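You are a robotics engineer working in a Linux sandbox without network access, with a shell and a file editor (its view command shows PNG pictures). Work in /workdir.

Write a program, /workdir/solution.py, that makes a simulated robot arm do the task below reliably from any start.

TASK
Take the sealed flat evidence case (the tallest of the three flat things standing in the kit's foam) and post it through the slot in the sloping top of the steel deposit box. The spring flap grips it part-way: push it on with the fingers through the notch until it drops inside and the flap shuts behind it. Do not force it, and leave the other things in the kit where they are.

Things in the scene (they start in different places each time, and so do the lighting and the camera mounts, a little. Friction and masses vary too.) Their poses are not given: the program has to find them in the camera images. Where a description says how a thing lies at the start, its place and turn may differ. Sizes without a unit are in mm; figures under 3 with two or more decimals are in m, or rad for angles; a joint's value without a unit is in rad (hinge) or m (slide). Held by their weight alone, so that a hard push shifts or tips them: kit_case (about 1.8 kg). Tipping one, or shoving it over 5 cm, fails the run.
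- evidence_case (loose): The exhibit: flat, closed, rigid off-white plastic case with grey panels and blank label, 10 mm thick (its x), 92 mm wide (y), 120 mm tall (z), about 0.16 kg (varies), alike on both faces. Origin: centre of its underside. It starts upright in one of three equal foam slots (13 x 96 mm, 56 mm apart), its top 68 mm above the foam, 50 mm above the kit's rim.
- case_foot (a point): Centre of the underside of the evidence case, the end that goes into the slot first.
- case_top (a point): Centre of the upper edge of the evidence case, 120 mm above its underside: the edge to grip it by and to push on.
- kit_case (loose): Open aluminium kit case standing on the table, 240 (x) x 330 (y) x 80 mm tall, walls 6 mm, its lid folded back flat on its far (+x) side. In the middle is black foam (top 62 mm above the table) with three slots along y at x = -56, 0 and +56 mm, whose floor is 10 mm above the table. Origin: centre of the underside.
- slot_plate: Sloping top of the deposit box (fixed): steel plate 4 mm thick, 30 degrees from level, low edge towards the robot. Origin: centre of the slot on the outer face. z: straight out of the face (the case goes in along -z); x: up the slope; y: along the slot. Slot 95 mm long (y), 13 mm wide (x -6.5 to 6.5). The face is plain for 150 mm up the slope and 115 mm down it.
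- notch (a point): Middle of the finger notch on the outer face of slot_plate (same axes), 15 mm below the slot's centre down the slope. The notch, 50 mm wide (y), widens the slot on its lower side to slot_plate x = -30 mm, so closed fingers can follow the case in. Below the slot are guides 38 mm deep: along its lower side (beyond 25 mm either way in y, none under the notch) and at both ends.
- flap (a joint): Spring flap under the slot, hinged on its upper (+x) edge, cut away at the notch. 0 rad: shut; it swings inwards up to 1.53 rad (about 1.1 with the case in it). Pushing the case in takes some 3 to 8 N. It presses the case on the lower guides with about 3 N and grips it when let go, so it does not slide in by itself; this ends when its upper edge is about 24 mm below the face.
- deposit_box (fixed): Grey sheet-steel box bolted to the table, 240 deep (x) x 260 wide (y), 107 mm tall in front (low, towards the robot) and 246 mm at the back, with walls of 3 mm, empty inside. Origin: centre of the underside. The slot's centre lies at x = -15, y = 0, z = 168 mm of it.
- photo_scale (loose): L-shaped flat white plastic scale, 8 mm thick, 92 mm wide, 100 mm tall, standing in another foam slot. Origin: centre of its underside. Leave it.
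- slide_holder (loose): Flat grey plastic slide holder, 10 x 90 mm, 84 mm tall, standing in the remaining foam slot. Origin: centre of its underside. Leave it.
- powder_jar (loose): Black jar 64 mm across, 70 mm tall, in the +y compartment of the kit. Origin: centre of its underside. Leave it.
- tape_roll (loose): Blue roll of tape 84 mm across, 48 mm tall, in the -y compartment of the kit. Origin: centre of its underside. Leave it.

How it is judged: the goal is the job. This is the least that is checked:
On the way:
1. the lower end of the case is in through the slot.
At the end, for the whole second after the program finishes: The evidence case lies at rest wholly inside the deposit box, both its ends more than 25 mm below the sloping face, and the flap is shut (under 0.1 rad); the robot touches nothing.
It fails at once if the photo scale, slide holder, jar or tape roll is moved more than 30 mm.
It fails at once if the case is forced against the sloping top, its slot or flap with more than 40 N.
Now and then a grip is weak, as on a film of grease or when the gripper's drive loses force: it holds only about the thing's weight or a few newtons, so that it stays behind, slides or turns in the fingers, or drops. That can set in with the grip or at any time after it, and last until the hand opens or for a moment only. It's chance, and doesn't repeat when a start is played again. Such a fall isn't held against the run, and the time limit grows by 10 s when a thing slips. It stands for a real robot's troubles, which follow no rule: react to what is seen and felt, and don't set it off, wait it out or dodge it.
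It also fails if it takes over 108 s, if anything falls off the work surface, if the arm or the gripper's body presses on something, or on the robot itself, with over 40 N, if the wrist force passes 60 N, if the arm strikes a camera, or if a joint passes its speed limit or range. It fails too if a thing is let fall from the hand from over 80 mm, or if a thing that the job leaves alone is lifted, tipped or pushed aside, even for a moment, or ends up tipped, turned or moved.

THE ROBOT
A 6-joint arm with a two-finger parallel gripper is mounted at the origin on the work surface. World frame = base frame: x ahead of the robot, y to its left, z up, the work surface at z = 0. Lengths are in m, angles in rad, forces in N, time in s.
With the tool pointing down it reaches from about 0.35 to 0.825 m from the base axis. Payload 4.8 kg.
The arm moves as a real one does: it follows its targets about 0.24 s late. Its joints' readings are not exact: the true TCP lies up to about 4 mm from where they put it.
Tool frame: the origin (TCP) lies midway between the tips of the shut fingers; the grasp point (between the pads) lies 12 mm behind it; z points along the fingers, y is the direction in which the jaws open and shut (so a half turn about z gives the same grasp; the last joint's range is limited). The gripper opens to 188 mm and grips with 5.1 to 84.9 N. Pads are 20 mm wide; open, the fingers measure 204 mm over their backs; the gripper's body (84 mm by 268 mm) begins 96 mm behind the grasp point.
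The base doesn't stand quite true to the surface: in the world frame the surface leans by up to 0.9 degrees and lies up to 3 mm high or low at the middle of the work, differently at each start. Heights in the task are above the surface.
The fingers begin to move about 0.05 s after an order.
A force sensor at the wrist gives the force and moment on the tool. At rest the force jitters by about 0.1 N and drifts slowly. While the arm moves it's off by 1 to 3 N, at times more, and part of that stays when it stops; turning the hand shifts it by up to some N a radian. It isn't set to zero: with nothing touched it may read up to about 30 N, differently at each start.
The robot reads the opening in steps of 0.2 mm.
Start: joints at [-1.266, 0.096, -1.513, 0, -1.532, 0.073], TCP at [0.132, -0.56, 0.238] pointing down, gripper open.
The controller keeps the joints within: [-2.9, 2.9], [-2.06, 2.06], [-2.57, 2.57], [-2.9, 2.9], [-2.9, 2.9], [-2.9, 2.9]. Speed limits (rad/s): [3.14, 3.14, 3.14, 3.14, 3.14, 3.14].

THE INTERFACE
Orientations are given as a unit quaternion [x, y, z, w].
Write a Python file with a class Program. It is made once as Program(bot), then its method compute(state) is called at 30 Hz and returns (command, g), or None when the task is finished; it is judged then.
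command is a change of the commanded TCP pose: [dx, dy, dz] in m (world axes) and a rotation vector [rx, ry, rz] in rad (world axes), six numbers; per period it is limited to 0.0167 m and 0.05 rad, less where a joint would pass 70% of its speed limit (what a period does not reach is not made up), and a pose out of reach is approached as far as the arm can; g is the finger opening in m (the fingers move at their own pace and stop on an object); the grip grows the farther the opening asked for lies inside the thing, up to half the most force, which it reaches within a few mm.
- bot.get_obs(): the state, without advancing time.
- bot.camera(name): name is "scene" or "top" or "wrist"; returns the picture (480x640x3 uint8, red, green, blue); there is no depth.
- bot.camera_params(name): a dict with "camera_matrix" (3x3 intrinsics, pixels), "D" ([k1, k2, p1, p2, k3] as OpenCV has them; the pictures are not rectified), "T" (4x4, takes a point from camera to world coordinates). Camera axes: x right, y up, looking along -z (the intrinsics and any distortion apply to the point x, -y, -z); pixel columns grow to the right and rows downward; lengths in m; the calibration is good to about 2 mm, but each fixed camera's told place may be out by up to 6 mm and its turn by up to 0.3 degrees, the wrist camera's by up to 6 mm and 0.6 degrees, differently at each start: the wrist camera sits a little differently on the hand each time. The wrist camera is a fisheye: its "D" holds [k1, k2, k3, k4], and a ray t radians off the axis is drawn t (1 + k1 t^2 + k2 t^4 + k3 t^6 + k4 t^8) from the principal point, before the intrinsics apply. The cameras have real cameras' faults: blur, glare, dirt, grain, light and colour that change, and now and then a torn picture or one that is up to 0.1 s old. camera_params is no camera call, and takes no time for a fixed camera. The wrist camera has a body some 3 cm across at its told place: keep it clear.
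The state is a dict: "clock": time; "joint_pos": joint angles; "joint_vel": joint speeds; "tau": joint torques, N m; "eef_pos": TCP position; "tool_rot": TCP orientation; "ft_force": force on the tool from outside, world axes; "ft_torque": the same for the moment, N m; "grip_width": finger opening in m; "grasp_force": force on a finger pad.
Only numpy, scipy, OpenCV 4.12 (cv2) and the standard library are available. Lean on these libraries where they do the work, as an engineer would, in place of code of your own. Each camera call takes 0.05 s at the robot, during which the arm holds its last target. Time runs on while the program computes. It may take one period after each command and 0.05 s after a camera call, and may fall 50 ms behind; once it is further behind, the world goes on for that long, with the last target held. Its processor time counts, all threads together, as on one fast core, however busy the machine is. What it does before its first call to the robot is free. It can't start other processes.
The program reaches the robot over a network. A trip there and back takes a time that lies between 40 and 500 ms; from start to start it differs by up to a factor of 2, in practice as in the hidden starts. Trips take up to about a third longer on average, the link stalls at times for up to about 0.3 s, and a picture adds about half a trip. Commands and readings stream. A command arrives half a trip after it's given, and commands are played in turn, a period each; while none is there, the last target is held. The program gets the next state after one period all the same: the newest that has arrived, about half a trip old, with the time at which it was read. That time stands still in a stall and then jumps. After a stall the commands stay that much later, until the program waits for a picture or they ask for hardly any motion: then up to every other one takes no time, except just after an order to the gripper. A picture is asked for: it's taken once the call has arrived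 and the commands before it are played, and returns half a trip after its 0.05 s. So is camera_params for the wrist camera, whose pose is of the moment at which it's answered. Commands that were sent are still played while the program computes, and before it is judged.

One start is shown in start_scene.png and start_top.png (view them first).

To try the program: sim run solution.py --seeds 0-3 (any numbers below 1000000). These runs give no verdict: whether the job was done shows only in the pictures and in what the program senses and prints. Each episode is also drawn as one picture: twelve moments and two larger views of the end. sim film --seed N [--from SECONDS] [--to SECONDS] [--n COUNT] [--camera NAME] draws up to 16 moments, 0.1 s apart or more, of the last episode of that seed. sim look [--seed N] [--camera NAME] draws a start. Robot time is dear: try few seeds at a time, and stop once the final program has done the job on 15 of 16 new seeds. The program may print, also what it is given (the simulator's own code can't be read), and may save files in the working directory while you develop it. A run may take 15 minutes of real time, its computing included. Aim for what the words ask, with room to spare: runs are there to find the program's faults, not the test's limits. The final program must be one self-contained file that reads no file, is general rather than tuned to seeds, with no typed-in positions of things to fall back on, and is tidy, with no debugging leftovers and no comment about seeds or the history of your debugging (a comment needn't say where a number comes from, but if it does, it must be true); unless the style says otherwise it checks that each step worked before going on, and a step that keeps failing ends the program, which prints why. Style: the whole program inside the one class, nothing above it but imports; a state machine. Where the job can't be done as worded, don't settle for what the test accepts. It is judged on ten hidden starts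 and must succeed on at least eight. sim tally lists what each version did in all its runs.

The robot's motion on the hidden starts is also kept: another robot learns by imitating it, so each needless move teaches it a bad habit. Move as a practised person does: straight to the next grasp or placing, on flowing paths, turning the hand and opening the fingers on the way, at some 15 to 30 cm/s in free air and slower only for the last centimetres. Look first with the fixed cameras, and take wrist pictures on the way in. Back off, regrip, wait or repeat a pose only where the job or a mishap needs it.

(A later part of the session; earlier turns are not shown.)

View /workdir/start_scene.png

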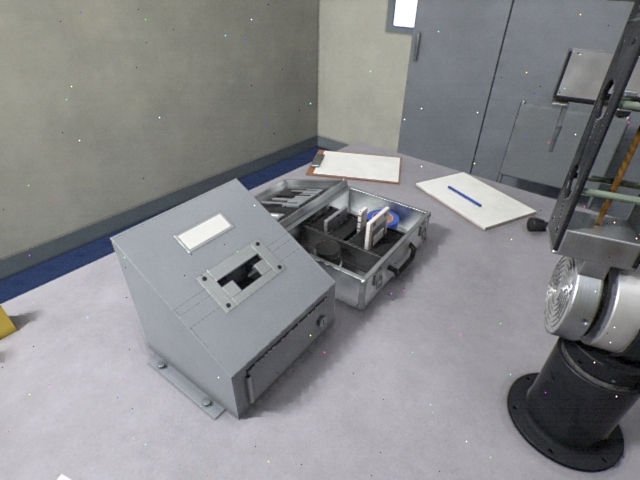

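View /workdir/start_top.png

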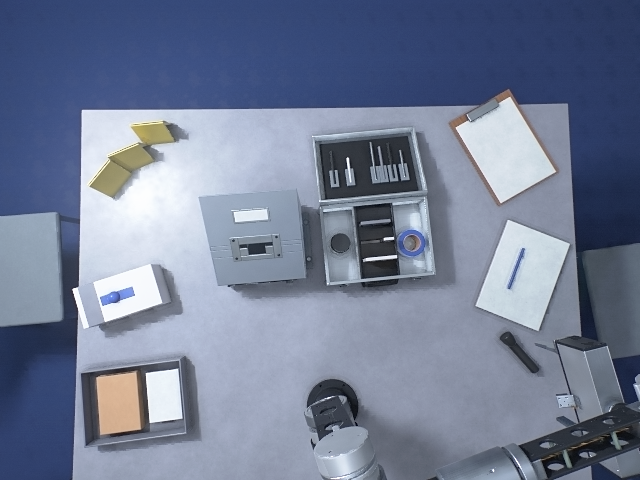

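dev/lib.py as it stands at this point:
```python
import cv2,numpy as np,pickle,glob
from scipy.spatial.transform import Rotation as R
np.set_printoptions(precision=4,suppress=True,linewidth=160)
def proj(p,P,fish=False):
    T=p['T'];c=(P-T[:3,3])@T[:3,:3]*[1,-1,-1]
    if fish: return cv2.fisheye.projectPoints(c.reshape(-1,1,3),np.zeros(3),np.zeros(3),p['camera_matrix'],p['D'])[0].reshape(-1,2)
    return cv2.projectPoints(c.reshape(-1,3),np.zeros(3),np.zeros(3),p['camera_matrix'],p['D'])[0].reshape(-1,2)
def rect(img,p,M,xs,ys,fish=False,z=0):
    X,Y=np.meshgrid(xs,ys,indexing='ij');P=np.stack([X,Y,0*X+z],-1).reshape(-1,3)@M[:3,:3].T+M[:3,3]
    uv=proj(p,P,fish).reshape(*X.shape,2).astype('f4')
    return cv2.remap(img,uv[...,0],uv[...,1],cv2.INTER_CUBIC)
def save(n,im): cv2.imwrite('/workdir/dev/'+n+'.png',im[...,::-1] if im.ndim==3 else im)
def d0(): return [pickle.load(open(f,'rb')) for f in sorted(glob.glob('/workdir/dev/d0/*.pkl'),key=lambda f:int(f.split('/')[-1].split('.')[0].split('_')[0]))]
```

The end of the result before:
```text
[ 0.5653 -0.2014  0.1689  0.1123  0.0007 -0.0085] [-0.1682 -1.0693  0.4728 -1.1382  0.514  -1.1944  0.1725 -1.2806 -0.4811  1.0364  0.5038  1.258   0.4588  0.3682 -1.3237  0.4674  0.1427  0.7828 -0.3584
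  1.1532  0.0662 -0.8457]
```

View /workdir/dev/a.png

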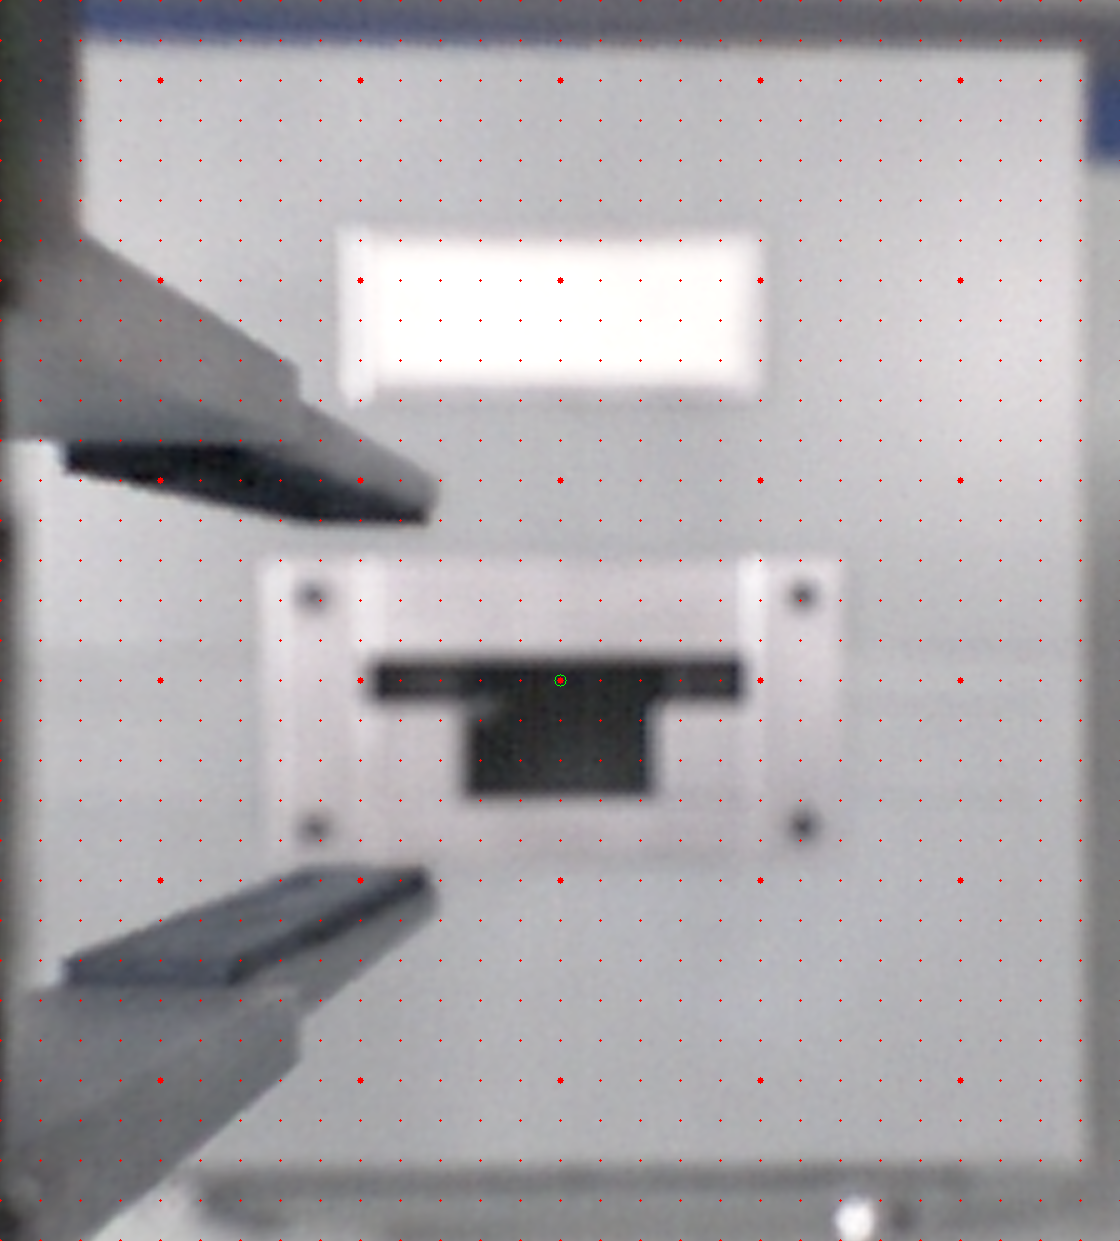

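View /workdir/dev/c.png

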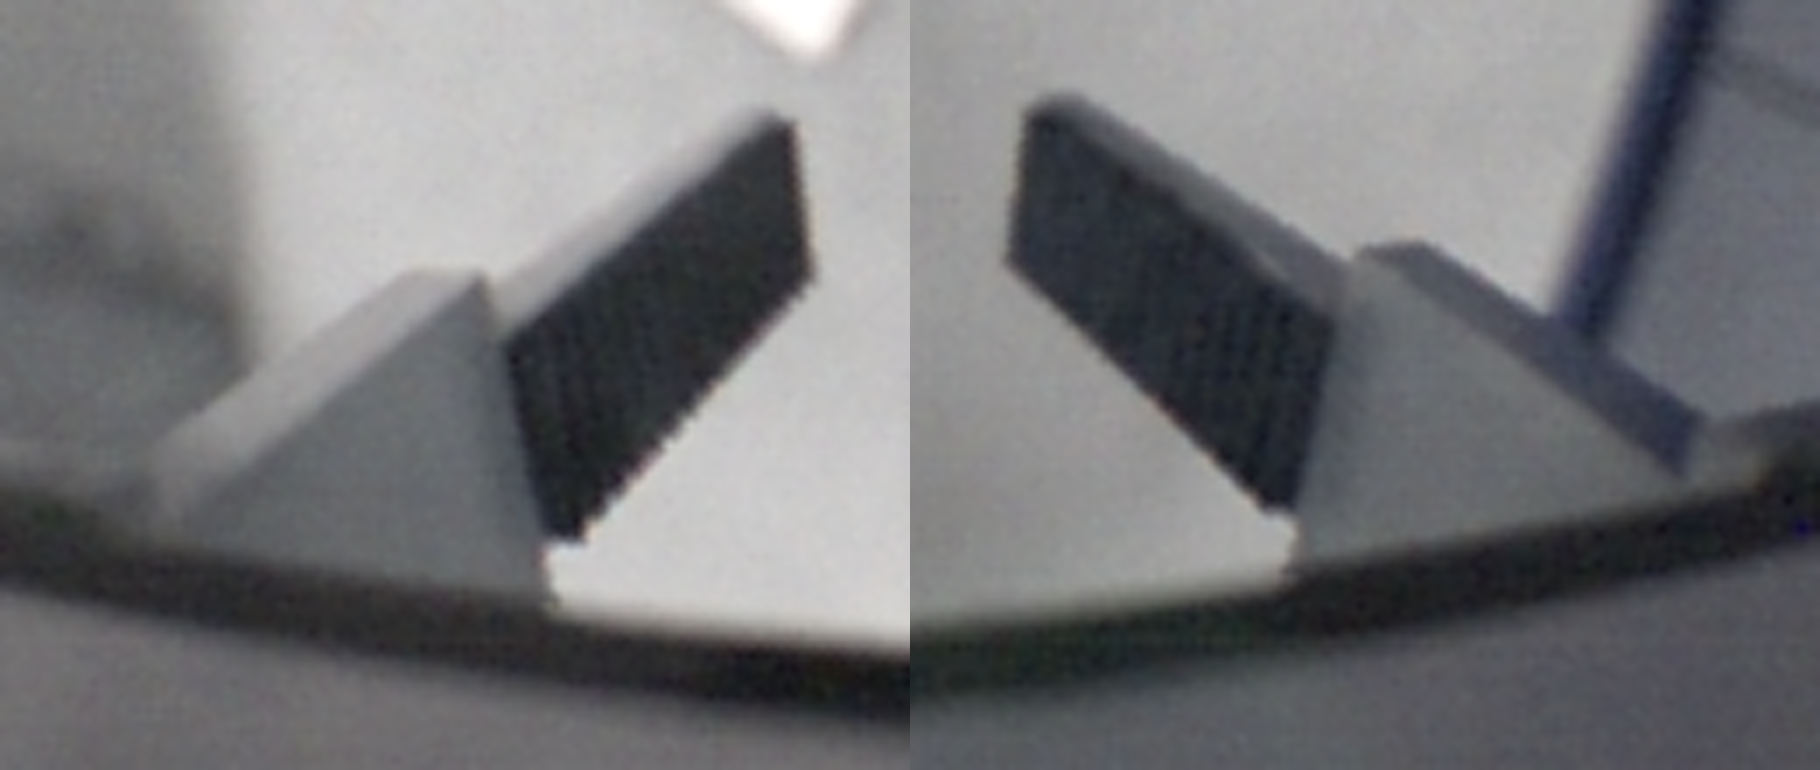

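```bash
cd /workdir/dev; cat > vis.py <<'E'
import cv2
import numpy as np
from scipy.optimize import least_squares
from scipy.spatial.transform import Rotation


class Program:
    SLOPE = np.radians(30)
    SLOT_HEIGHT = 0.168
    CASE_TOP = 0.130
    FOAM_TOP = 0.062
    FOAM_SLOTS = (-0.056, 0.0, 0.056)
    OPENING = ((6.5, -47.5), (-6.5, -47.5), (-6.5, -25), (-30, -25),
               (-30, 25), (-6.5, 25), (-6.5, 47.5), (6.5, 47.5))
    SCREWS = ((21.5, -61), (21.5, 61), (-36.5, -61), (-36.5, 61))
    KIT_PATCHES = ((-120, 120, -165, 165, 0.7), (-114, 114, -56, 56, 0.1),
                   (-60, -52, -45, 45, 0.6), (-4, 4, -45, 45, 0.6), (52, 60, -45, 45, 0.6),
                   (145, 322, -150, 150, 0.1))
    BOX_PATCHES = ((66, 98, -48, 48, 1.0), (-6, 6, -47, 47, 0.2), (-26, 0, -25, 25, 0.0))

    @staticmethod
    def pose(position=(0, 0, 0), rotvec=(0, 0, 0)):
        frame = np.eye(4)
        frame[:3, :3] = cv2.Rodrigues(np.array(rotvec, float))[0]
        frame[:3, 3] = position
        return frame

    @staticmethod
    def apply(frame, points):
        return np.asarray(points, float) @ frame[:3, :3].T + frame[:3, 3]

    def make_view(self, picture, params, camera_pose, fisheye):
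        grey = cv2.cvtColor(picture, cv2.COLOR_RGB2GRAY).astype(np.float32) / 255
        return dict(grey=cv2.GaussianBlur(grey, (0, 0), 0.7),
                    light=cv2.GaussianBlur(grey ** self.GAMMA, (0, 0), 0.8),
                    K=params["camera_matrix"], D=params["D"], T=camera_pose, fisheye=fisheye)
    GAMMA=2.2

    def project(self, view, points):
        local = (np.reshape(points, (-1, 3)) - view["T"][:3, 3]) @ view["T"][:3, :3] * (1, -1, -1)
        model = cv2.fisheye if view["fisheye"] else cv2
        pixels = model.projectPoints(local[:, None], np.zeros(3), np.zeros(3), view["K"], view["D"])[0]
        return pixels.reshape(np.shape(points)[:-1] + (2,))

    @staticmethod
    def sample(image, pixels):
        grid = np.asarray(pixels, np.float32).reshape(-1, np.shape(pixels)[-2], 2)
        values = cv2.remap(image, grid, None, cv2.INTER_LINEAR, borderMode=cv2.BORDER_REPLICATE)
        return values.reshape(np.shape(pixels)[:-1])

    def plan_view(self, view, frame, xs, ys, layer="grey"):
        """The picture resampled on a grid in the z = 0 plane of a frame (rows: x)."""
        coarse = [np.linspace(a[0], a[-1], 25) for a in (xs, ys)]
        grid = np.stack(np.meshgrid(*coarse, [0.0], indexing="ij"), -1)[:, :, 0]
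        pixels = self.project(view, self.apply(frame, grid)).astype(np.float32)
        index = np.meshgrid(*[np.linspace(0, 24, len(a), dtype=np.float32) for a in (ys, xs)])
        return self.sample(view[layer], cv2.remap(pixels, *index, cv2.INTER_LINEAR))

    @staticmethod
    def band_pass(image):
        return cv2.GaussianBlur(image, (0, 0), 0.7) - cv2.GaussianBlur(image, (0, 0), 4)

    def search(self, view, patches, height):
        cell = 0.004
        xs, ys = np.arange(0.1, 1.2, cell), np.arange(-0.8, 0.8, cell)
        plan = self.band_pass(self.plan_view(view, self.pose((0, 0, height)), xs, ys))
        plan /= np.sqrt(cv2.GaussianBlur(plan ** 2, (0, 0), 10)) + 0.02
        best = (-1, None)
        for yaw in np.radians(np.arange(-48, 49, 4)):
            turn = self.pose(rotvec=(0, 0, yaw))[:2, :2]
            shapes = [np.array([(a, c), (b, c), (b, d), (a, d)]) @ turn.T / 1000 / cell
                      for a, b, c, d, _ in patches]
            low = np.floor(np.vstack(shapes).min(0)) - 8
            size = (np.vstack(shapes).max(0) - low + 9).astype(int)
            template = np.full(size, 140, np.uint8)
            for shape, patch in zip(shapes, patches):
                corners = np.round((shape - low)[:, ::-1] * 16).astype(np.int32)
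                cv2.fillConvexPoly(template, corners, 255 * patch[4], cv2.LINE_AA, 4)
            score = cv2.matchTemplate(plan, self.band_pass(np.float32(template)), cv2.TM_CCOEFF_NORMED)
            x = xs[0] + (np.arange(score.shape[0]) - low[0]) * cell
            y = ys[0] + (np.arange(score.shape[1]) - low[1]) * cell
            score[abs(np.hypot(x[:, None], y) - 0.59) > 0.24] = -1
            _, peak, _, (j, i) = cv2.minMaxLoc(score)
            if peak > best[0]:
                best = peak, self.pose((x[i], y[j], 0), (0, 0, yaw))
        return best

    @staticmethod
    def edges(corners, z=0.0, closed=True, step=4.0, polarity=1, margin=2.0):
        """Edge points (x y z, tangent, polarity) along a polyline in mm. Polarity 1: the
        right-hand side, seen from the camera, is the brighter; -1: the darker; 0: either."""
        corners = np.array([(*c, z)[:3] for c in corners], float)
        rows = []
        for a, b in zip(corners if closed else corners[:-1], np.roll(corners, -1, 0)):
            length = np.linalg.norm(b - a)
            count = max(int(length / step), 1)
            along = np.linspace(margin, length - margin, count) if count > 1 else [length / 2]
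            rows += [(*(a + (b - a) * s / length) / 1000, *(b - a) / length, polarity) for s in along]
        return np.array(rows)

    @staticmethod
    def rectangle(x0, x1, y0, y1):
        return (x0, y0), (x1, y0), (x1, y1), (x0, y1)

    def edge_pixels(self, view, frame, edges):
        pixels, ahead = self.project(view, self.apply(
            frame, [edges[:, :3], edges[:, :3] + 0.001 * edges[:, 3:6]]))
        normals = (ahead - pixels)[:, ::-1] * (-1, 1)
        return pixels, normals / np.linalg.norm(normals, axis=1, keepdims=True)

    def contrast(self, image, pixels, normals, polarity):
        step = self.sample(image, pixels + normals) - self.sample(image, pixels - normals)
        return np.where(polarity == 0, 0.7 * abs(step), polarity * step)

    def best_shift(self, view, frame, edges, shifts):
        """The shift (in the frame's own axes) that puts the most contrast under the edges."""
        pixels, normals = self.edge_pixels(view, frame, edges)
        moved = self.project(view, self.apply(frame, edges[:, :3] + 0.001 * np.eye(3)[:, None]))
        trial = pixels + np.einsum("sk,knc->snc", shifts / 0.001, moved - pixels)
        scores = np.tanh(self.contrast(view["grey"], trial, 1.5 * normals, edges[:, 6]) / 0.15).mean(1)
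        return frame @ self.pose(shifts[scores.argmax()])

    @staticmethod
    def shifts(step, *reach):
        axes = [np.arange(-round(r / step), round(r / step) + 1) * step for r in reach]
        return np.stack(np.meshgrid(*axes), -1).reshape(-1, 3)

    def fit(self, view, frame, edges, spread, reaches=(4, 3, 2)):
        """Refine a pose on the picture's edges. spread: how far the pose may be out along
        (mm) and about (degrees) its own axes. Returns the pose and which edges were seen."""
        scale = np.array(spread, float) * np.repeat([0.001, np.pi / 180], 3)
        moved = lambda q: frame @ self.pose(*np.split(q * scale, 2))
        q = np.zeros(6)
        for reach in reaches:
            pixels, normals = self.edge_pixels(view, moved(q), edges)
            offsets = np.arange(-reach - 1, reach + 1.01, 0.25)
            line = pixels + offsets[:, None, None] * normals
            response = self.contrast(view["light"], line, normals, edges[:, 6])
            peak = response.argmax(0)
            crest = np.maximum(response - 0.7 * response.max(0), 0) + 1e-9
            crest *= abs(offsets[:, None] - offsets[peak]) <= 2
            found = pixels + (offsets @ crest / crest.sum(0))[:, None] * normals
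            strength = self.contrast(view["grey"], found, 1.5 * normals, edges[:, 6])
            weight = np.clip((strength - 0.015) / 0.08, 0, 1) * (abs(offsets[peak]) <= reach)

            def misses(q):
                return ((self.project(view, self.apply(moved(q), edges[:, :3])) - found) * normals).sum(1)

            trust = weight / (1 + (misses(q) / reach) ** 2)
            for _ in range(2):
                q = least_squares(lambda q: np.r_[trust * misses(q), q], q, method="lm", xtol=1e-3).x
                trust = weight / np.sqrt(1 + (misses(q) / 0.6) ** 4)
        self.dbg=(found,misses(q),weight,q*np.array(spread))
        return moved(q), (weight > 0.2) & (abs(misses(q)) < 1.2)

    def plate_edges(self):
        ring = 3.6 * np.array([(np.cos(a), np.sin(a)) for a in np.arange(12) * np.pi / 6])
        return np.vstack([self.edges(self.OPENING, polarity=-1, step=3, margin=2.5),
                          *[self.edges(ring + screw) for screw in self.SCREWS]])
    def face_edges(self):
        return self.edges(self.rectangle(-121.2, 155.9, -130, 130), polarity=0, step=10, margin=8)
    def label_edges(self):
        return self.edges(self.rectangle(75, 109, -47, 47), polarity=-1, step=6)
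    def foam_edges(self):
        return self.edges(self.rectangle(-114, 114, -56, 56), step=8, margin=8)
    def pad_edges(self, opening):
        half = 500 * opening
        return np.vstack([self.edges([(10, y, -45), (10, y, -1), (-10, y, -1), (-10, y, -45)],
                                     closed=False, step=2.5, polarity=int(np.sign(y)))
                          for y in (half, -half)])
E
cat > t1.py <<'E'
from lib import *
import vis,time
s=vis.Program()
def draw(im,v,frame,e,box,f=4,seen=None):
    x0,y0,x1,y1=box
    o=cv2.resize(im[y0:y1,x0:x1],None,fx=f,fy=f,interpolation=cv2.INTER_CUBIC)
    px,n=s.edge_pixels(v,frame,e)
    for i,(p,m) in enumerate(zip(px,n)):
        c=((p-[x0,y0]+.5)*f-.5);d=c+m*f*e[i,6]
        col=(0,255,0) if seen is None or seen[i] else (255,0,0)
        cv2.circle(o,tuple(np.int32(c*16)),24,col,-1,16,4)
    return o
def around(v,frame,w,h):
    c=s.project(v,frame[None,:3,3])[0].astype(int);c=np.clip(c,[w,h],[640-w,480-h]);return c[0]-w,c[1]-h,c[0]+w,c[1]+h
def desc(M): return np.r_[M[:3,3]*1000,R.from_matrix(M[:3,:3]).as_euler('ZYX',degrees=True)].round(2)
if __name__=='__main__':
  A=[];B=[]
  for d in d0():
    t=time.time();im,p=d['top'];v=s.make_view(im,p,p['T'],False)
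    a,k=s.search(v,s.KIT_PATCHES,.055);c,b=s.search(v,s.BOX_PATCHES,.185);t1=time.time()-t
    k=k@s.pose((0,0,.062));b=b@s.pose((0,0,.168),(0,-s.SLOPE,0))
    e=np.vstack([s.plate_edges(),s.label_edges(),s.face_edges()])
    b1=s.best_shift(v,b,e,s.shifts(.002,.012,.012,0))
    b2,sb=s.fit(v,b1,e,(10,10,.1,.01,.01,4),(3,2,2))
    ek=s.foam_edges()
    k2,sk=s.fit(v,k,ek,(10,10,.1,.01,.01,4),(3,2,2))
    print('%.2f %.2f'%(a,c),desc(k)[:4],desc(k2)[:4],'%.2f'%sk.mean(),desc(b)[:4],desc(b2)[:4],'%.2f'%sb.mean(),'%.2f %.2f'%(t1,time.time()-t))
    A.append(draw(im,v,k2,ek,around(v,k2,60,60),3,sk));B.append(draw(im,v,b2,e,around(v,b2,60,60),3,sb))
  save('a',np.vstack([np.hstack(A[:6]),np.hstack(A[6:]),np.hstack(B[:6]),np.hstack(B[6:])]))
  L,P=pickle.load(open('p1.pkl','rb'));im,p,st,_=P['b130']
  for g in(1,1.5,2.2,3):
    s.GAMMA=g;v=s.make_view(im,p,p['T'],True)
    b=s.pose((.565,-.207,.168),(0,0,.105))@s.pose(rotvec=(0,-s.SLOPE,0))
    e=np.vstack([s.plate_edges(),s.face_edges()])
    b=s.best_shift(v,b,e,s.shifts(.001,.012,.012,0));b,sb=s.fit(v,b,e,(10,10,6,1,1,2))
    n=len(s.edges(s.OPENING,step=3));print(g,desc(b),sb.mean(),(s.dbg[1]*e[:,6])[:n].mean(),(s.dbg[1])[n:n+48].reshape(4,12).mean(1))
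  s.GAMMA=2.2
  d=d0()[0];im2,p=d['wrist'];st=d['st'];M=s.pose(st['eef_pos'],R.from_quat(st['tool_rot']).as_rotvec())
  v2=s.make_view(im2,p,p['T'],True);e2=s.pad_edges(st['grip_width'])
  M1=s.best_shift(v2,M,e2,s.shifts(.001,.008,.008,.008));M2,sh=s.fit(v2,M1,e2,(4,4,4,.35,.35,.35));print(desc(np.linalg.inv(M)@M2),sh.mean())
  save('b',np.vstack([draw(im,v,b,e,(170,100,490,300),5,sb),draw(im2,v2,M2,e2,(130,230,530,330),4,sh)]))
E
python3 t1.py
```

View /workdir/dev/a.png

View /workdir/dev/b.png

```text
0.50 0.65 [452. 260.  62.  -8.] [450.41 258.74  62.    -5.88] 0.60 [ 568. -204.  168.    4.] [ 567.06 -205.21  167.41    6.61] 0.70 0.14 0.19
0.46 0.60 [ 564. -300.   62.   12.] [ 560.96 -296.53   62.     10.12] 0.85 [480. 208. 168.  -4.] [479.67 210.9  167.69  -9.37] 0.73 0.14 0.19
0.53 0.64 [552. 152.  62.  -8.] [548.23 151.96  62.    -8.12] 0.67 [ 548. -224.  168.  -12.] [ 545.33 -227.1   166.86   -8.8 ] 0.75 0.13 0.19
0.50 0.66 [496. 216.  62.  -8.] [492.25 212.56  62.    -7.37] 0.69 [ 556. -208.  168.  -16.] [ 554.32 -209.79  167.35  -12.61] 0.78 0.14 0.21
0.48 0.80 [ 588. -136.   62.    4.] [ 582.09 -132.42   62.      3.68] 0.69 [512. 252. 168.   4.] [509.48 255.83 166.7   -3.41] 0.84 0.18 0.27
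0.48 0.65 [ 536. -220.   62.  -20.] [ 533.11 -215.34   62.    -21.39] 0.76 [536. 240. 168. -12.] [532.62 242.14 165.83 -13.65] 0.87 0.20 0.27
0.46 0.66 [ 556. -248.   62.   12.] [ 552.3  -243.17   62.     11.81] 0.67 [516. 240. 168.  12.] [516.51 239.64 168.24   9.71] 0.79 0.17 0.22
0.57 0.73 [464. 276.  62.   0.] [462.62 278.43  62.     1.11] 0.60 [ 576. -216.  168.   -8.] [ 575.75 -218.72  168.07   -3.84] 0.77 0.14 0.19
0.53 0.79 [428. 248.  62. -12.] [427.69 250.44  62.   -10.66] 0.60 [ 568. -228.  168.   -8.] [ 567.54 -231.15  167.98   -2.86] 0.77 0.14 0.19
0.52 0.72 [ 560. -172.   62.   12.] [ 558.13 -173.98   62.      9.99] 0.58 [548. 212. 168.  12.] [546.03 213.86 167.11  11.79] 0.97 0.14 0.20
0.56 0.65 [552. 192.  62.  -8.] [548.53 190.75  62.    -7.01] 0.56 [ 544. -240.  168.    4.] [ 542.73 -246.05  167.02   10.55] 0.71 0.16 0.26
0.50 0.76 [492. 300.  62. -28.] [493.   302.56  62.   -28.37] 0.81 [ 512. -196.  168.  -12.] [ 509.39 -199.8   166.98  -10.05] 0.81 0.21 0.31
1 [ 563.65 -202.13  170.94    6.6   -31.42    0.3 ] 0.7046413502109705 0.9921943704742785 [0.5163 0.0378 0.4355 0.037 ]
1.5 [ 564.04 -201.77  170.95    6.6   -31.04    0.3 ] 0.8481012658227848 0.5306513872747535 [ 0.3441 -0.1443  0.1812 -0.1057]
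2.2 [ 564.11 -201.57  171.21    6.6   -30.65    0.56] 0.9029535864978903 -0.0041249414186511 [ 0.0914 -0.3813 -0.1507 -0.342 ]
3 [ 564.31 -201.49  170.88    6.63  -30.51    0.45] 0.8987341772151899 -0.4821539706472682 [-0.2666 -0.668  -0.4989 -0.5607]
[-3.3   0.44 -0.59 -0.2  -0.13  0.17] 0.8214285714285714
```

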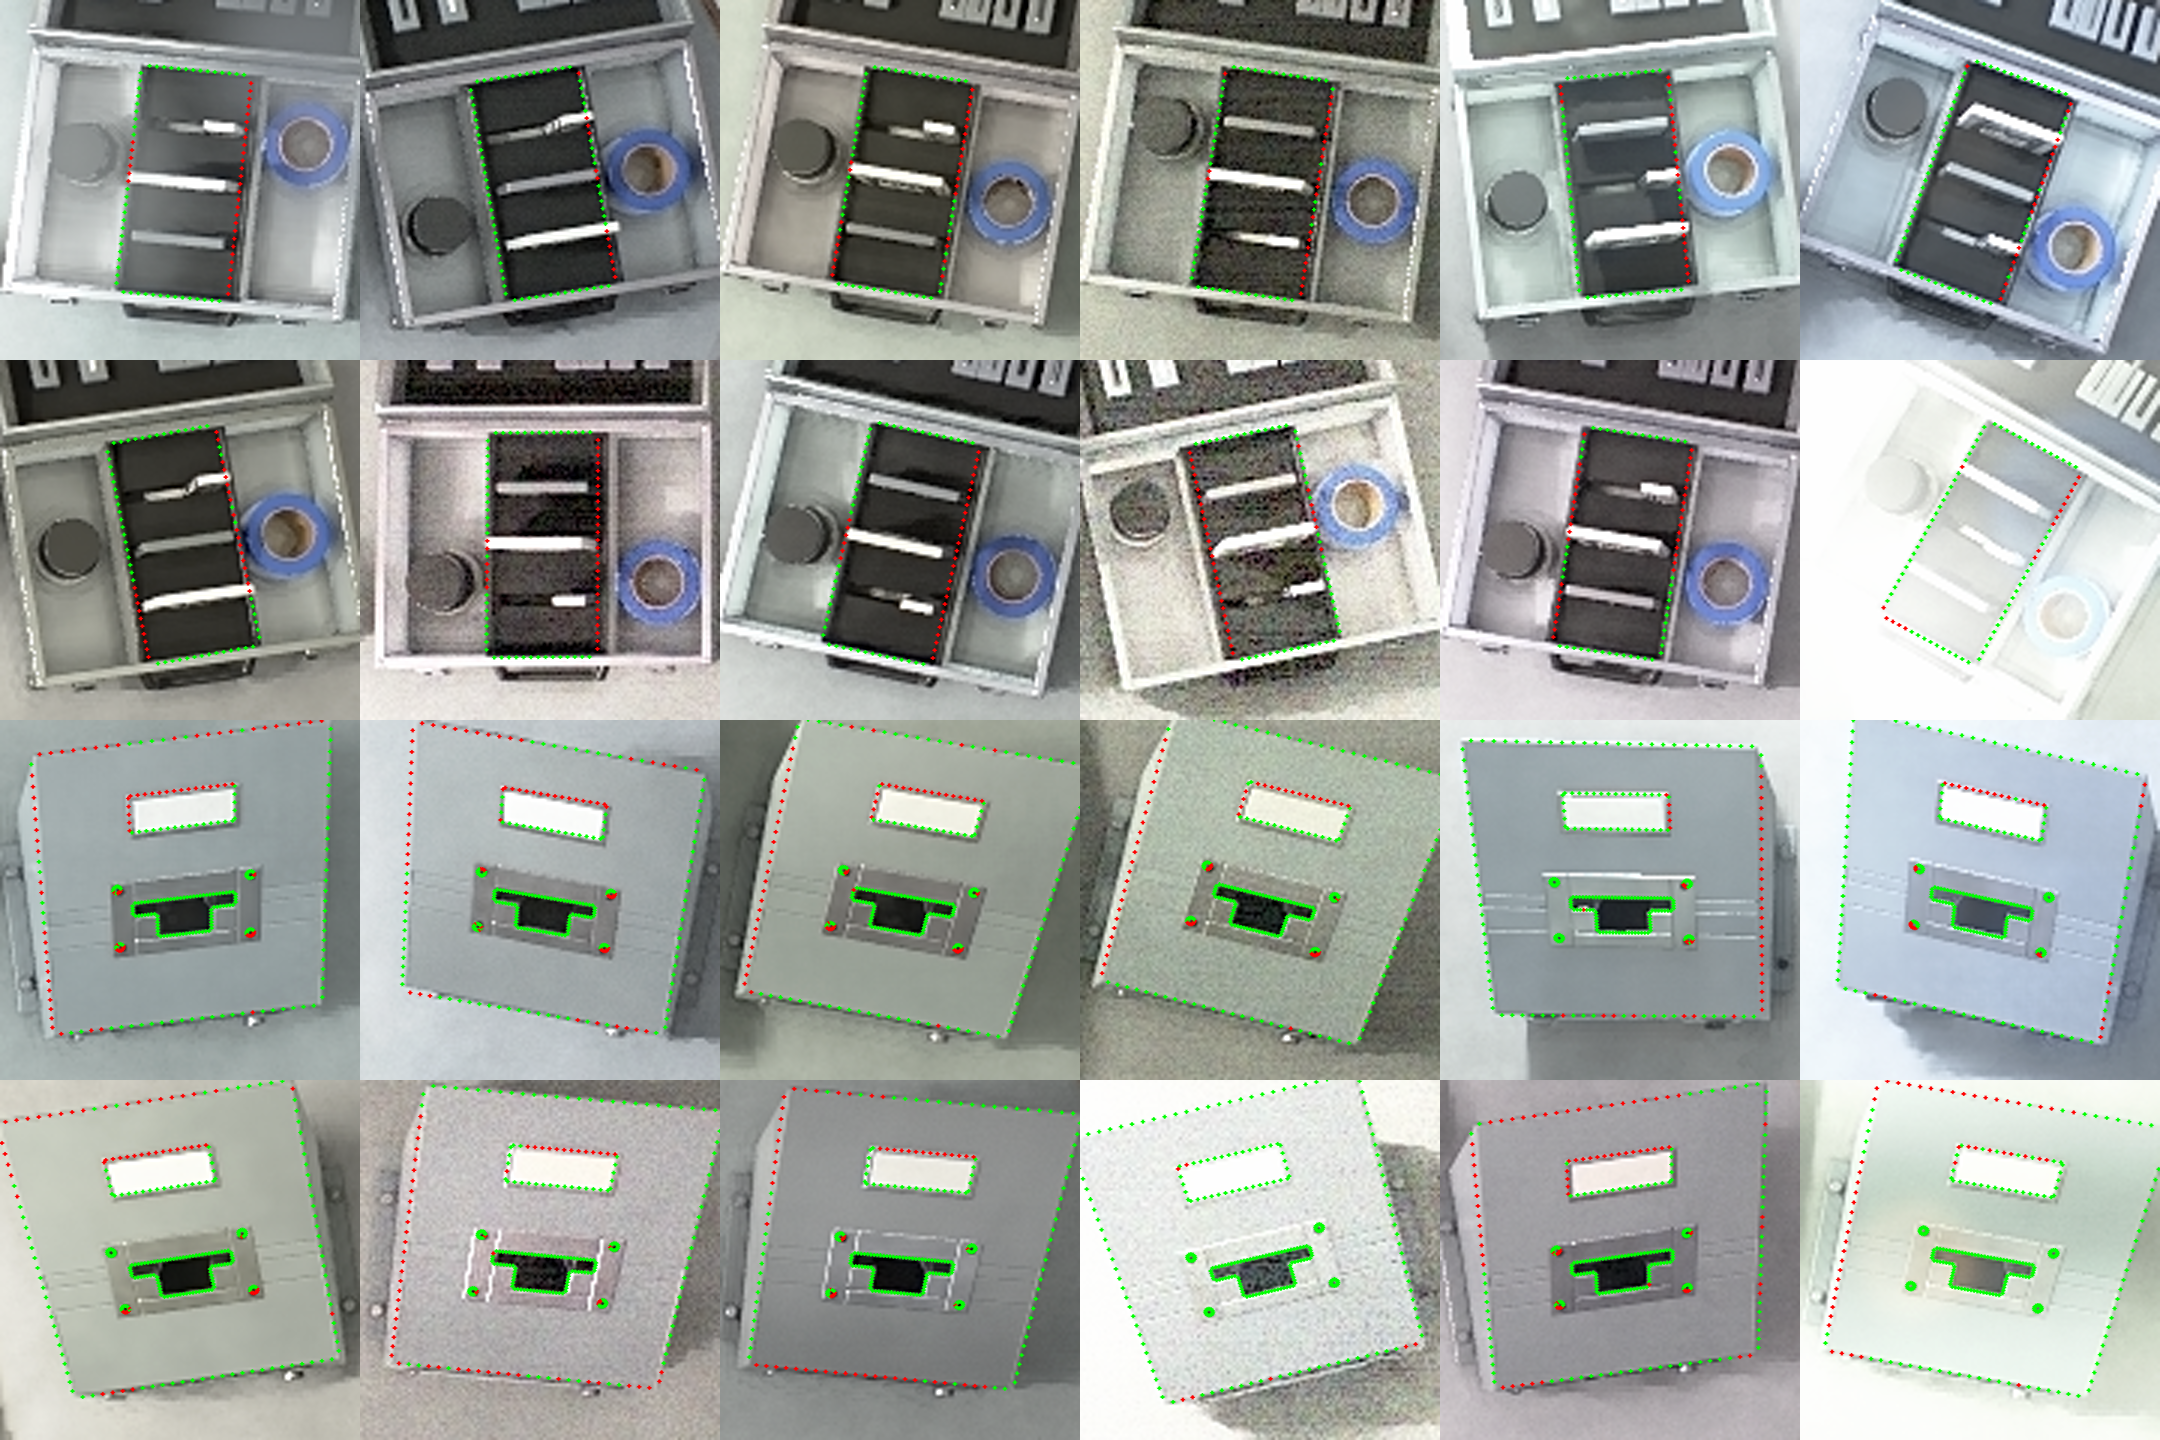

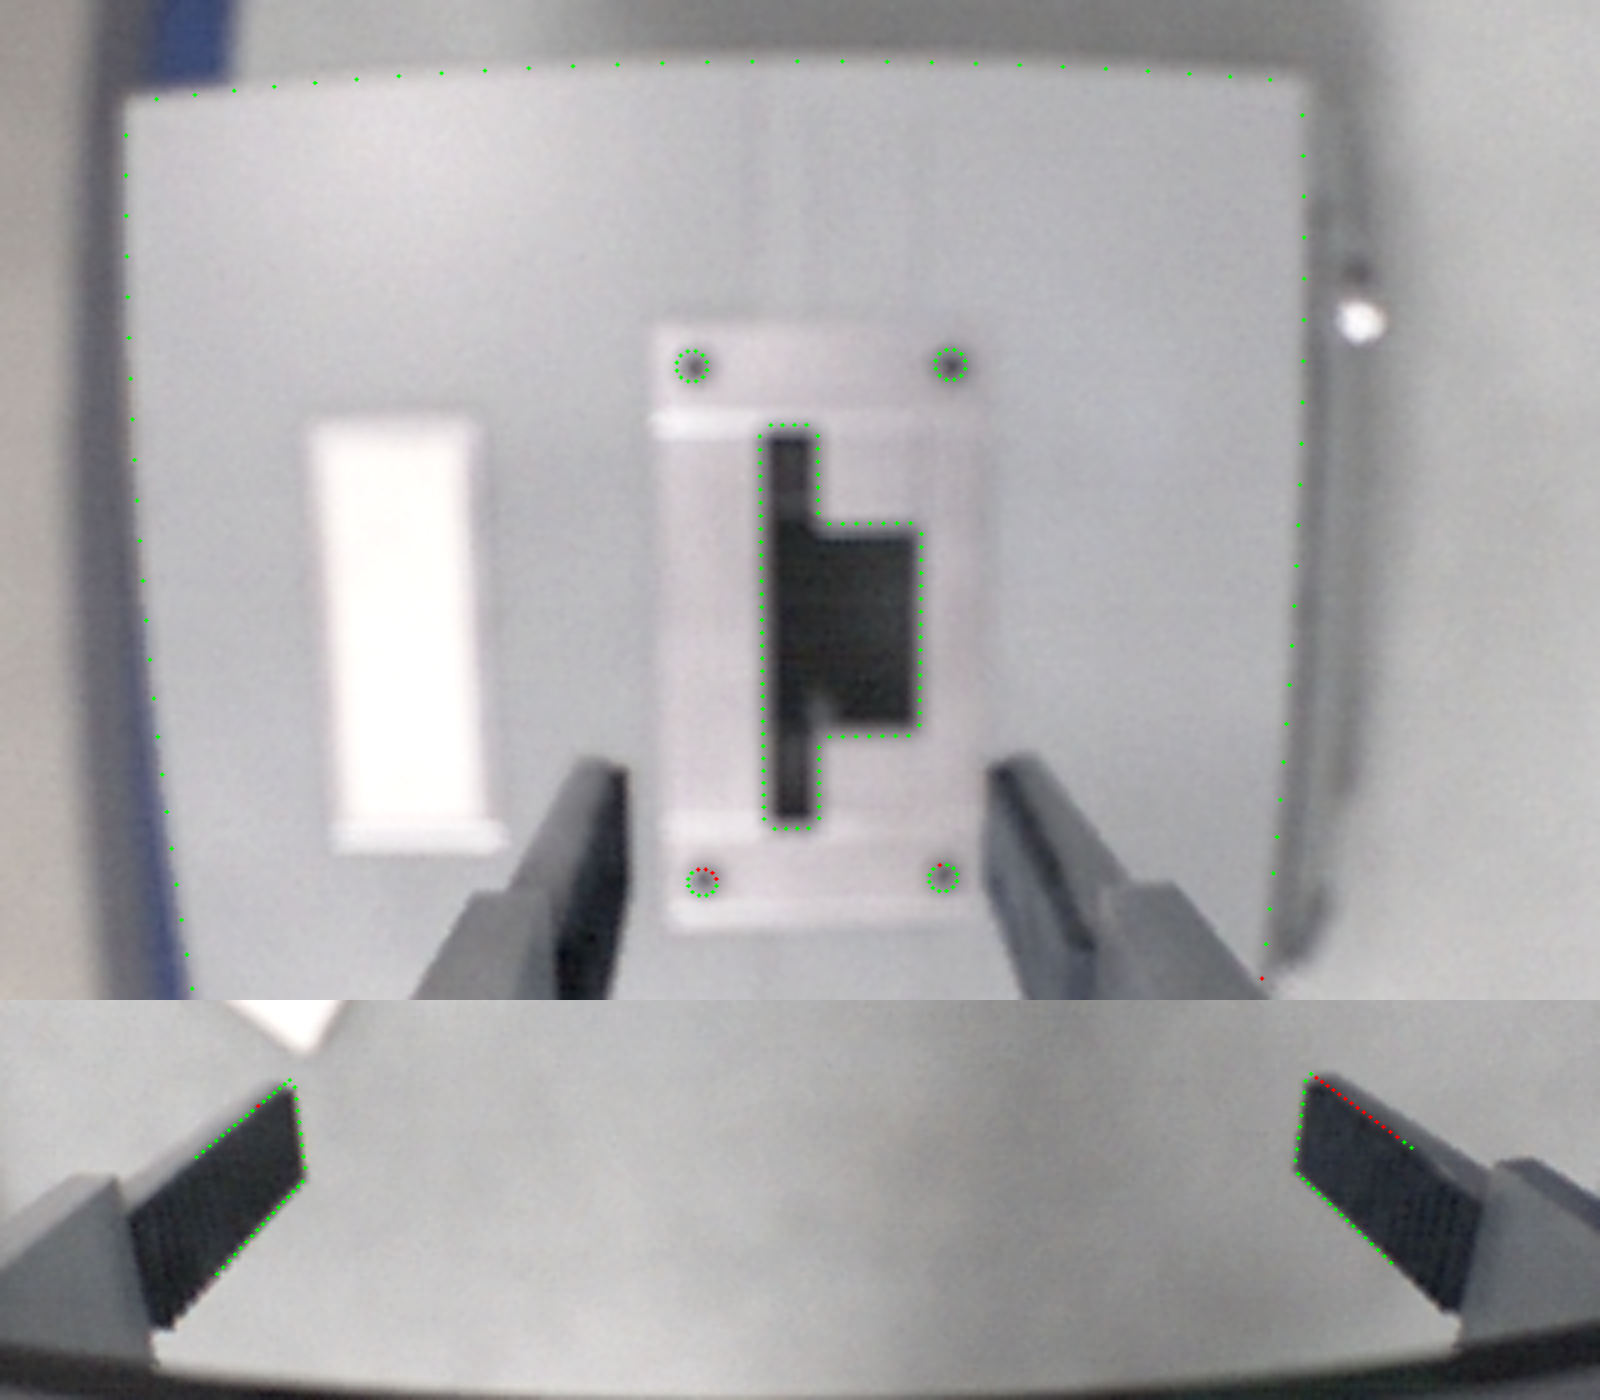

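```bash
cd /workdir/dev; python3 - <<'E'
s=open('vis.py').read()
s=s[:s.index('    def plate_edges')]+'''    def box_edges(self):
        ring = 3.3 * np.array([(np.cos(a), np.sin(a)) for a in np.arange(12) * np.pi / 6])
        edges = np.vstack([self.edges(self.OPENING, polarity=-1, step=3, margin=2.5),
                          *[self.edges(ring + screw) for screw in self.SCREWS],
                          self.edges(self.rectangle(-121.2, 155.9, -130, 130), polarity=0, step=10, margin=8)])
        tilt=self.pose(rotvec=(0,-self.SLOPE,0))
        return np.c_[self.apply(tilt,edges[:,:3]),self.apply(tilt,edges[:,3:6]),edges[:,6]]
    def foam_edges(self):
        return self.edges(self.rectangle(-114, 114, -59, 59), step=8, margin=8)
    def top_edges(self):
        return self.edges(self.rectangle(-5, 5, -46, 46), polarity=-1, step=2, margin=3)
    def pad_edges(self, opening):
        half = 500 * opening
        return np.vstack([self.edges([(9, y, -1), (-10, y, -1), (-10, y, -58)],
                                     closed=False, step=2, polarity=int(np.sign(y)))
                          for y in (half, -half)])
'''
open('vis.py','w').write(s)
E
cat > probe2_tail.py <<'E'
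    def __init__(s,bot=None): s.bot=bot; s.gen=None; s.log=[]; s.pics={}; s.g=.188; s.tag=''
    def tool(s,st): return s.pose(st['eef_pos'],Rotation.from_quat(st['tool_rot']).as_rotvec())
    def compute(s,st):
        s.st=st
        if s.gen is None: s.M=s.tool(st); s.gen=s.script()
        c=next(s.gen,None)
        s.log.append((st,s.M.copy(),s.g,s.tag))
        if c is None:
            import pickle
            pickle.dump((s.log,s.pics),open('/workdir/dev/p2_%d.pkl'%(s.kit[0,3]*1000),'wb')); print(int(s.kit[0,3]*1000)); return None
        return c,s.g
    def move(s,G,T,up=0):
        M0=s.M.copy(); w=Rotation.from_matrix(G[:3,:3]@M0[:3,:3].T).as_rotvec(); n=int(T*30)
        for i in range(1,n+1):
            t=i/n;u=t*t*(3-2*t)
            N=s.pose(rotvec=u*w)@M0;N[:3,3]=M0[:3,3]+u*(G-M0)[:3,3]+4*u*(1-u)*np.array([up,0,up])
            c=np.r_[(N-s.M)[:3,3],Rotation.from_matrix(N[:3,:3]@s.M[:3,:3].T).as_rotvec()];s.M=N
            yield c
    def wait(s,T):
        for i in range(int(T*30)): yield np.zeros(6)
    def pic(s,k):
        im=s.bot.camera('wrist');st=s.bot.get_obs();s.pics[k]=(im,s.wp,st,s.mount);return s.make_view(im,s.wp,s.tool(st)@s.mount,True),s.tool(st)
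    def script(s):
        d=lambda M:np.r_[M[:3,3]*1000,Rotation.from_matrix(M[:3,:3]).as_euler('ZYX',degrees=True)].round(2)
        inv=np.linalg.inv
        im=s.bot.camera('top');p=s.bot.camera_params('top');v=s.make_view(im,p,p['T'],False);s.pics['top']=(im,p)
        k=s.search(v,s.KIT_PATCHES,.055)[1]@s.pose((0,0,.062));b=s.search(v,s.BOX_PATCHES,.185)[1]@s.pose((0,0,.168))
        eb=s.box_edges();b=s.best_shift(v,b,eb,s.shifts(.002,.012,.012,0));b,_=s.fit(v,b,eb,(10,10,.1,.01,.01,4),(3,2,2))
        k,_=s.fit(v,k,s.foam_edges(),(10,10,.1,.01,.01,4),(3,2,2));s.kit=k
        sc=[np.percentile(s.sample(v['grey'],s.project(v,s.apply(k,[(x,y,.068) for y in np.linspace(-.04,.04,20)]))),25) for x in s.FOAM_SLOTS];print(sc)
        cx=s.FOAM_SLOTS[np.argmax(sc)]
        s.wp=s.bot.camera_params('wrist');s.mount=inv(s.tool(s.bot.get_obs()))@s.wp['T']
        v,M=s.pic('start');e=s.pad_edges(.1882)
        M2,sh=s.fit(v,s.best_shift(v,M,e,s.shifts(.0015,.009,.009,.006)),e,(4,4,4,.35,.35,.35));print('hand',d(inv(M)@M2),sh.mean())
        s.mount=inv(M2)@v['T']
        F=np.eye(4);F[:3,:3]=[[0,-1,0],[-1,0,0],[0,0,-1]]
        c=k@s.pose((cx,0,.068));s.g=.036
        yield from s.move(c@s.pose((0,0,.04))@F,3.5,.11)
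        yield from s.wait(.8)
        v,M=s.pic('kit');print('offset',d(M)-d(s.M));s.M=M
        e=s.foam_edges();k2,sk=s.fit(v,s.best_shift(v,k,e,s.shifts(.002,.014,.014,.008)),e,(10,10,6,.3,.3,2));print('kit',d(k),d(k2),sk.mean())
        e=s.top_edges();c=k2@s.pose((cx,0,.068));c2,sk=s.fit(v,s.best_shift(v,c,e,s.shifts(.001,.008,.006,0)),e,(4,3,2,.01,.01,2));print('case',d(inv(c)@c2),sk.mean())
        s.pics['res']=(k2,c2,b)
        yaw=np.arctan2(c2[1,0],c2[0,0]);G=s.pose(c2[:3,3]-(0,0,.032),(0,0,yaw))@F
        yield from s.move(G,1);yield from s.wait(.5);s.tag='close'
        s.g=.011;yield from s.wait(.5)
        for g in np.arange(.0105,.004,-.0005):
            s.g=g;yield from s.wait(.17)
        s.g=0;yield from s.wait(.5);s.pic('grip');s.tag='lift'
        yield from s.move(s.pose((0,0,.07))@G,1);yield from s.wait(.6);s.pic('lift')
        yield from s.move(s.pose((0,0,.20))@G,1);s.tag='carry'
        P=b@s.pose(rotvec=(0,-s.SLOPE,0))
        yield from s.move(P@s.pose((-.015,.04,.088+.03))@F,2.5);yield from s.wait(.8);v,M=s.pic('notch')
        b2,sb=s.fit(v,s.best_shift(v,b,eb,s.shifts(.002,.014,.014,.008)),eb,(10,10,6,.7,.7,2));print('box',d(b),d(b2),sb.mean())
        P=b2@s.pose(rotvec=(0,-s.SLOPE,0))
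        for n,q in(('off',(0,.008,.088+.025)),('on',(0,0,.088+.01))):
            yield from s.move(P@s.pose(q)@F,.7);yield from s.wait(.8);v,M=s.pic(n)
            b3,sb=s.fit(v,b2,eb,(10,10,6,.7,.7,2));print('box',d(b3),sb.mean())
        s.tag='press'
        yield from s.move(P@s.pose((0,0,.088+.004))@F,.4);yield from s.wait(.8);f0=s.st['ft_force'].copy()
        for i in range(30*12):
            if np.linalg.norm(s.st['ft_force']-f0)>14: break
            z=(inv(P)@s.M)[2,3]
            if z<.006: break
            yield from s.move(s.M@s.pose((0,0,(.003 if z>.078 else .02)/30)),.034)
        yield from s.wait(1);s.pic('in')
        if z<.007:
            s.tag='side'
            G=s.M.copy()
            for q in((0,.002,0),(0,-.002,0),(.002,0,0),(-.002,0,0),(0,0,0)):
                yield from s.move(G@s.pose(q),.5);yield from s.wait(.7)
            s.tag='open';s.g=.024;yield from s.wait(.5)
            yield from s.move(P@s.pose((0,0,.052))@F,.6);yield from s.wait(.5);s.pic('rel');s.g=0;s.tag='push'
            yield from s.move(P@s.pose((-.006,0,.048))@F,.5)
            for i in range(30*5):
                if np.linalg.norm(s.st['ft_force']-f0)>16 or (inv(P)@s.M)[2,3]<-.033: break
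                yield from s.move(s.M@s.pose((0,0,.02/30)),.034)
            yield from s.wait(1);s.pic('pushed');s.tag='out'
            yield from s.move(P@s.pose((-.006,0,.05))@F,.8);yield from s.wait(.6);s.pic('end')
        s.pics['P']=P
E
cat vis.py probe2_tail.py > probe2.py; cd ..; sim run dev/probe2.py --seeds 0-1
```

```text
seed 0: ran (28.32 s, 0.14 s of it while the program computed)
  peaks (forces smoothed over 0.04 s; joint_speed as a share of its limit): {'wrist_N': 27.12, 'joint_speed': 0.32}
  printed:
    [np.float32(0.66341525), np.float32(0.95054525), np.float32(0.38200876)]
    hand [-3.34  0.53 -0.95 -0.27 -0.    0.29] 1.0
    offset [-1.34 -1.56  6.32  0.01 -0.41 -0.22]
    kit [449.87 253.52  62.    -6.26   0.     0.  ] [ 4.4770e+02  2.5203e+02  7.3910e+01 -5.4000e+00 -3.0000e-02  1.0000e-02] 0.5952380952380952
    case [-2.03 -2.1  -0.07 -0.65  0.   -0.  ] 0.7745098039215687
    box [ 567.42 -205.88  168.      6.41   -0.      0.  ] [ 5.6515e+02 -2.0523e+02  1.7021e+02  6.4400e+00 -4.0000e-01  1.2000e-01] 0.7552742616033755
    box [ 5.6486e+02 -2.0507e+02  1.6942e+02  6.3700e+00 -7.4000e-01  4.2000e-01] 0.7510548523206751
    box [ 5.6476e+02 -2.0514e+02  1.6934e+02  6.2600e+00 -8.0000e-01  8.0000e-02] 0.5021097046413502
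    449
seed 1: ran (29.28 s, 0.12 s of it while the program computed)
  peaks (forces smoothed over 0.04 s; joint_speed as a share of its limit): {'wrist_N': 43.71, 'joint_speed': 0.3}
  printed:
    [np.float32(0.94161594), np.float32(0.32498744), np.float32(0.39628983)]
    hand [-2.6  -4.83 -0.08 -0.19 -0.11  0.13] 1.0
    offset [ 0.92 -0.75  6.27  0.28 -0.43 -0.22]
    kit [ 582.43 -134.25   62.      5.05    0.     -0.  ] [ 5.8682e+02 -1.4549e+02  7.7170e+01  4.8000e+00  1.0000e-02  1.0000e-02] 0.6785714285714286
    case [-0.02 -4.45 -2.13 -0.26  0.   -0.  ] 0.7450980392156863
    box [509.05 256.67 168.    -2.73  -0.     0.  ] [ 5.1469e+02  2.5088e+02  1.6948e+02 -2.5000e+00  5.4000e-01  3.1000e-01] 0.7341772151898734
    box [ 5.1425e+02  2.5065e+02  1.6964e+02 -1.6700e+00  4.7000e-01  6.4000e-01] 0.5991561181434599
    box [ 5.1471e+02  2.5057e+02  1.6864e+02 -2.2100e+00  1.3000e-01  2.4000e-01] 0.5274261603375527
    582
seed 0 drawn, picture: /workdir/pics/film_15_0.png
seed 1 drawn, picture: /workdir/pics/film_15_1.png
2 run
```

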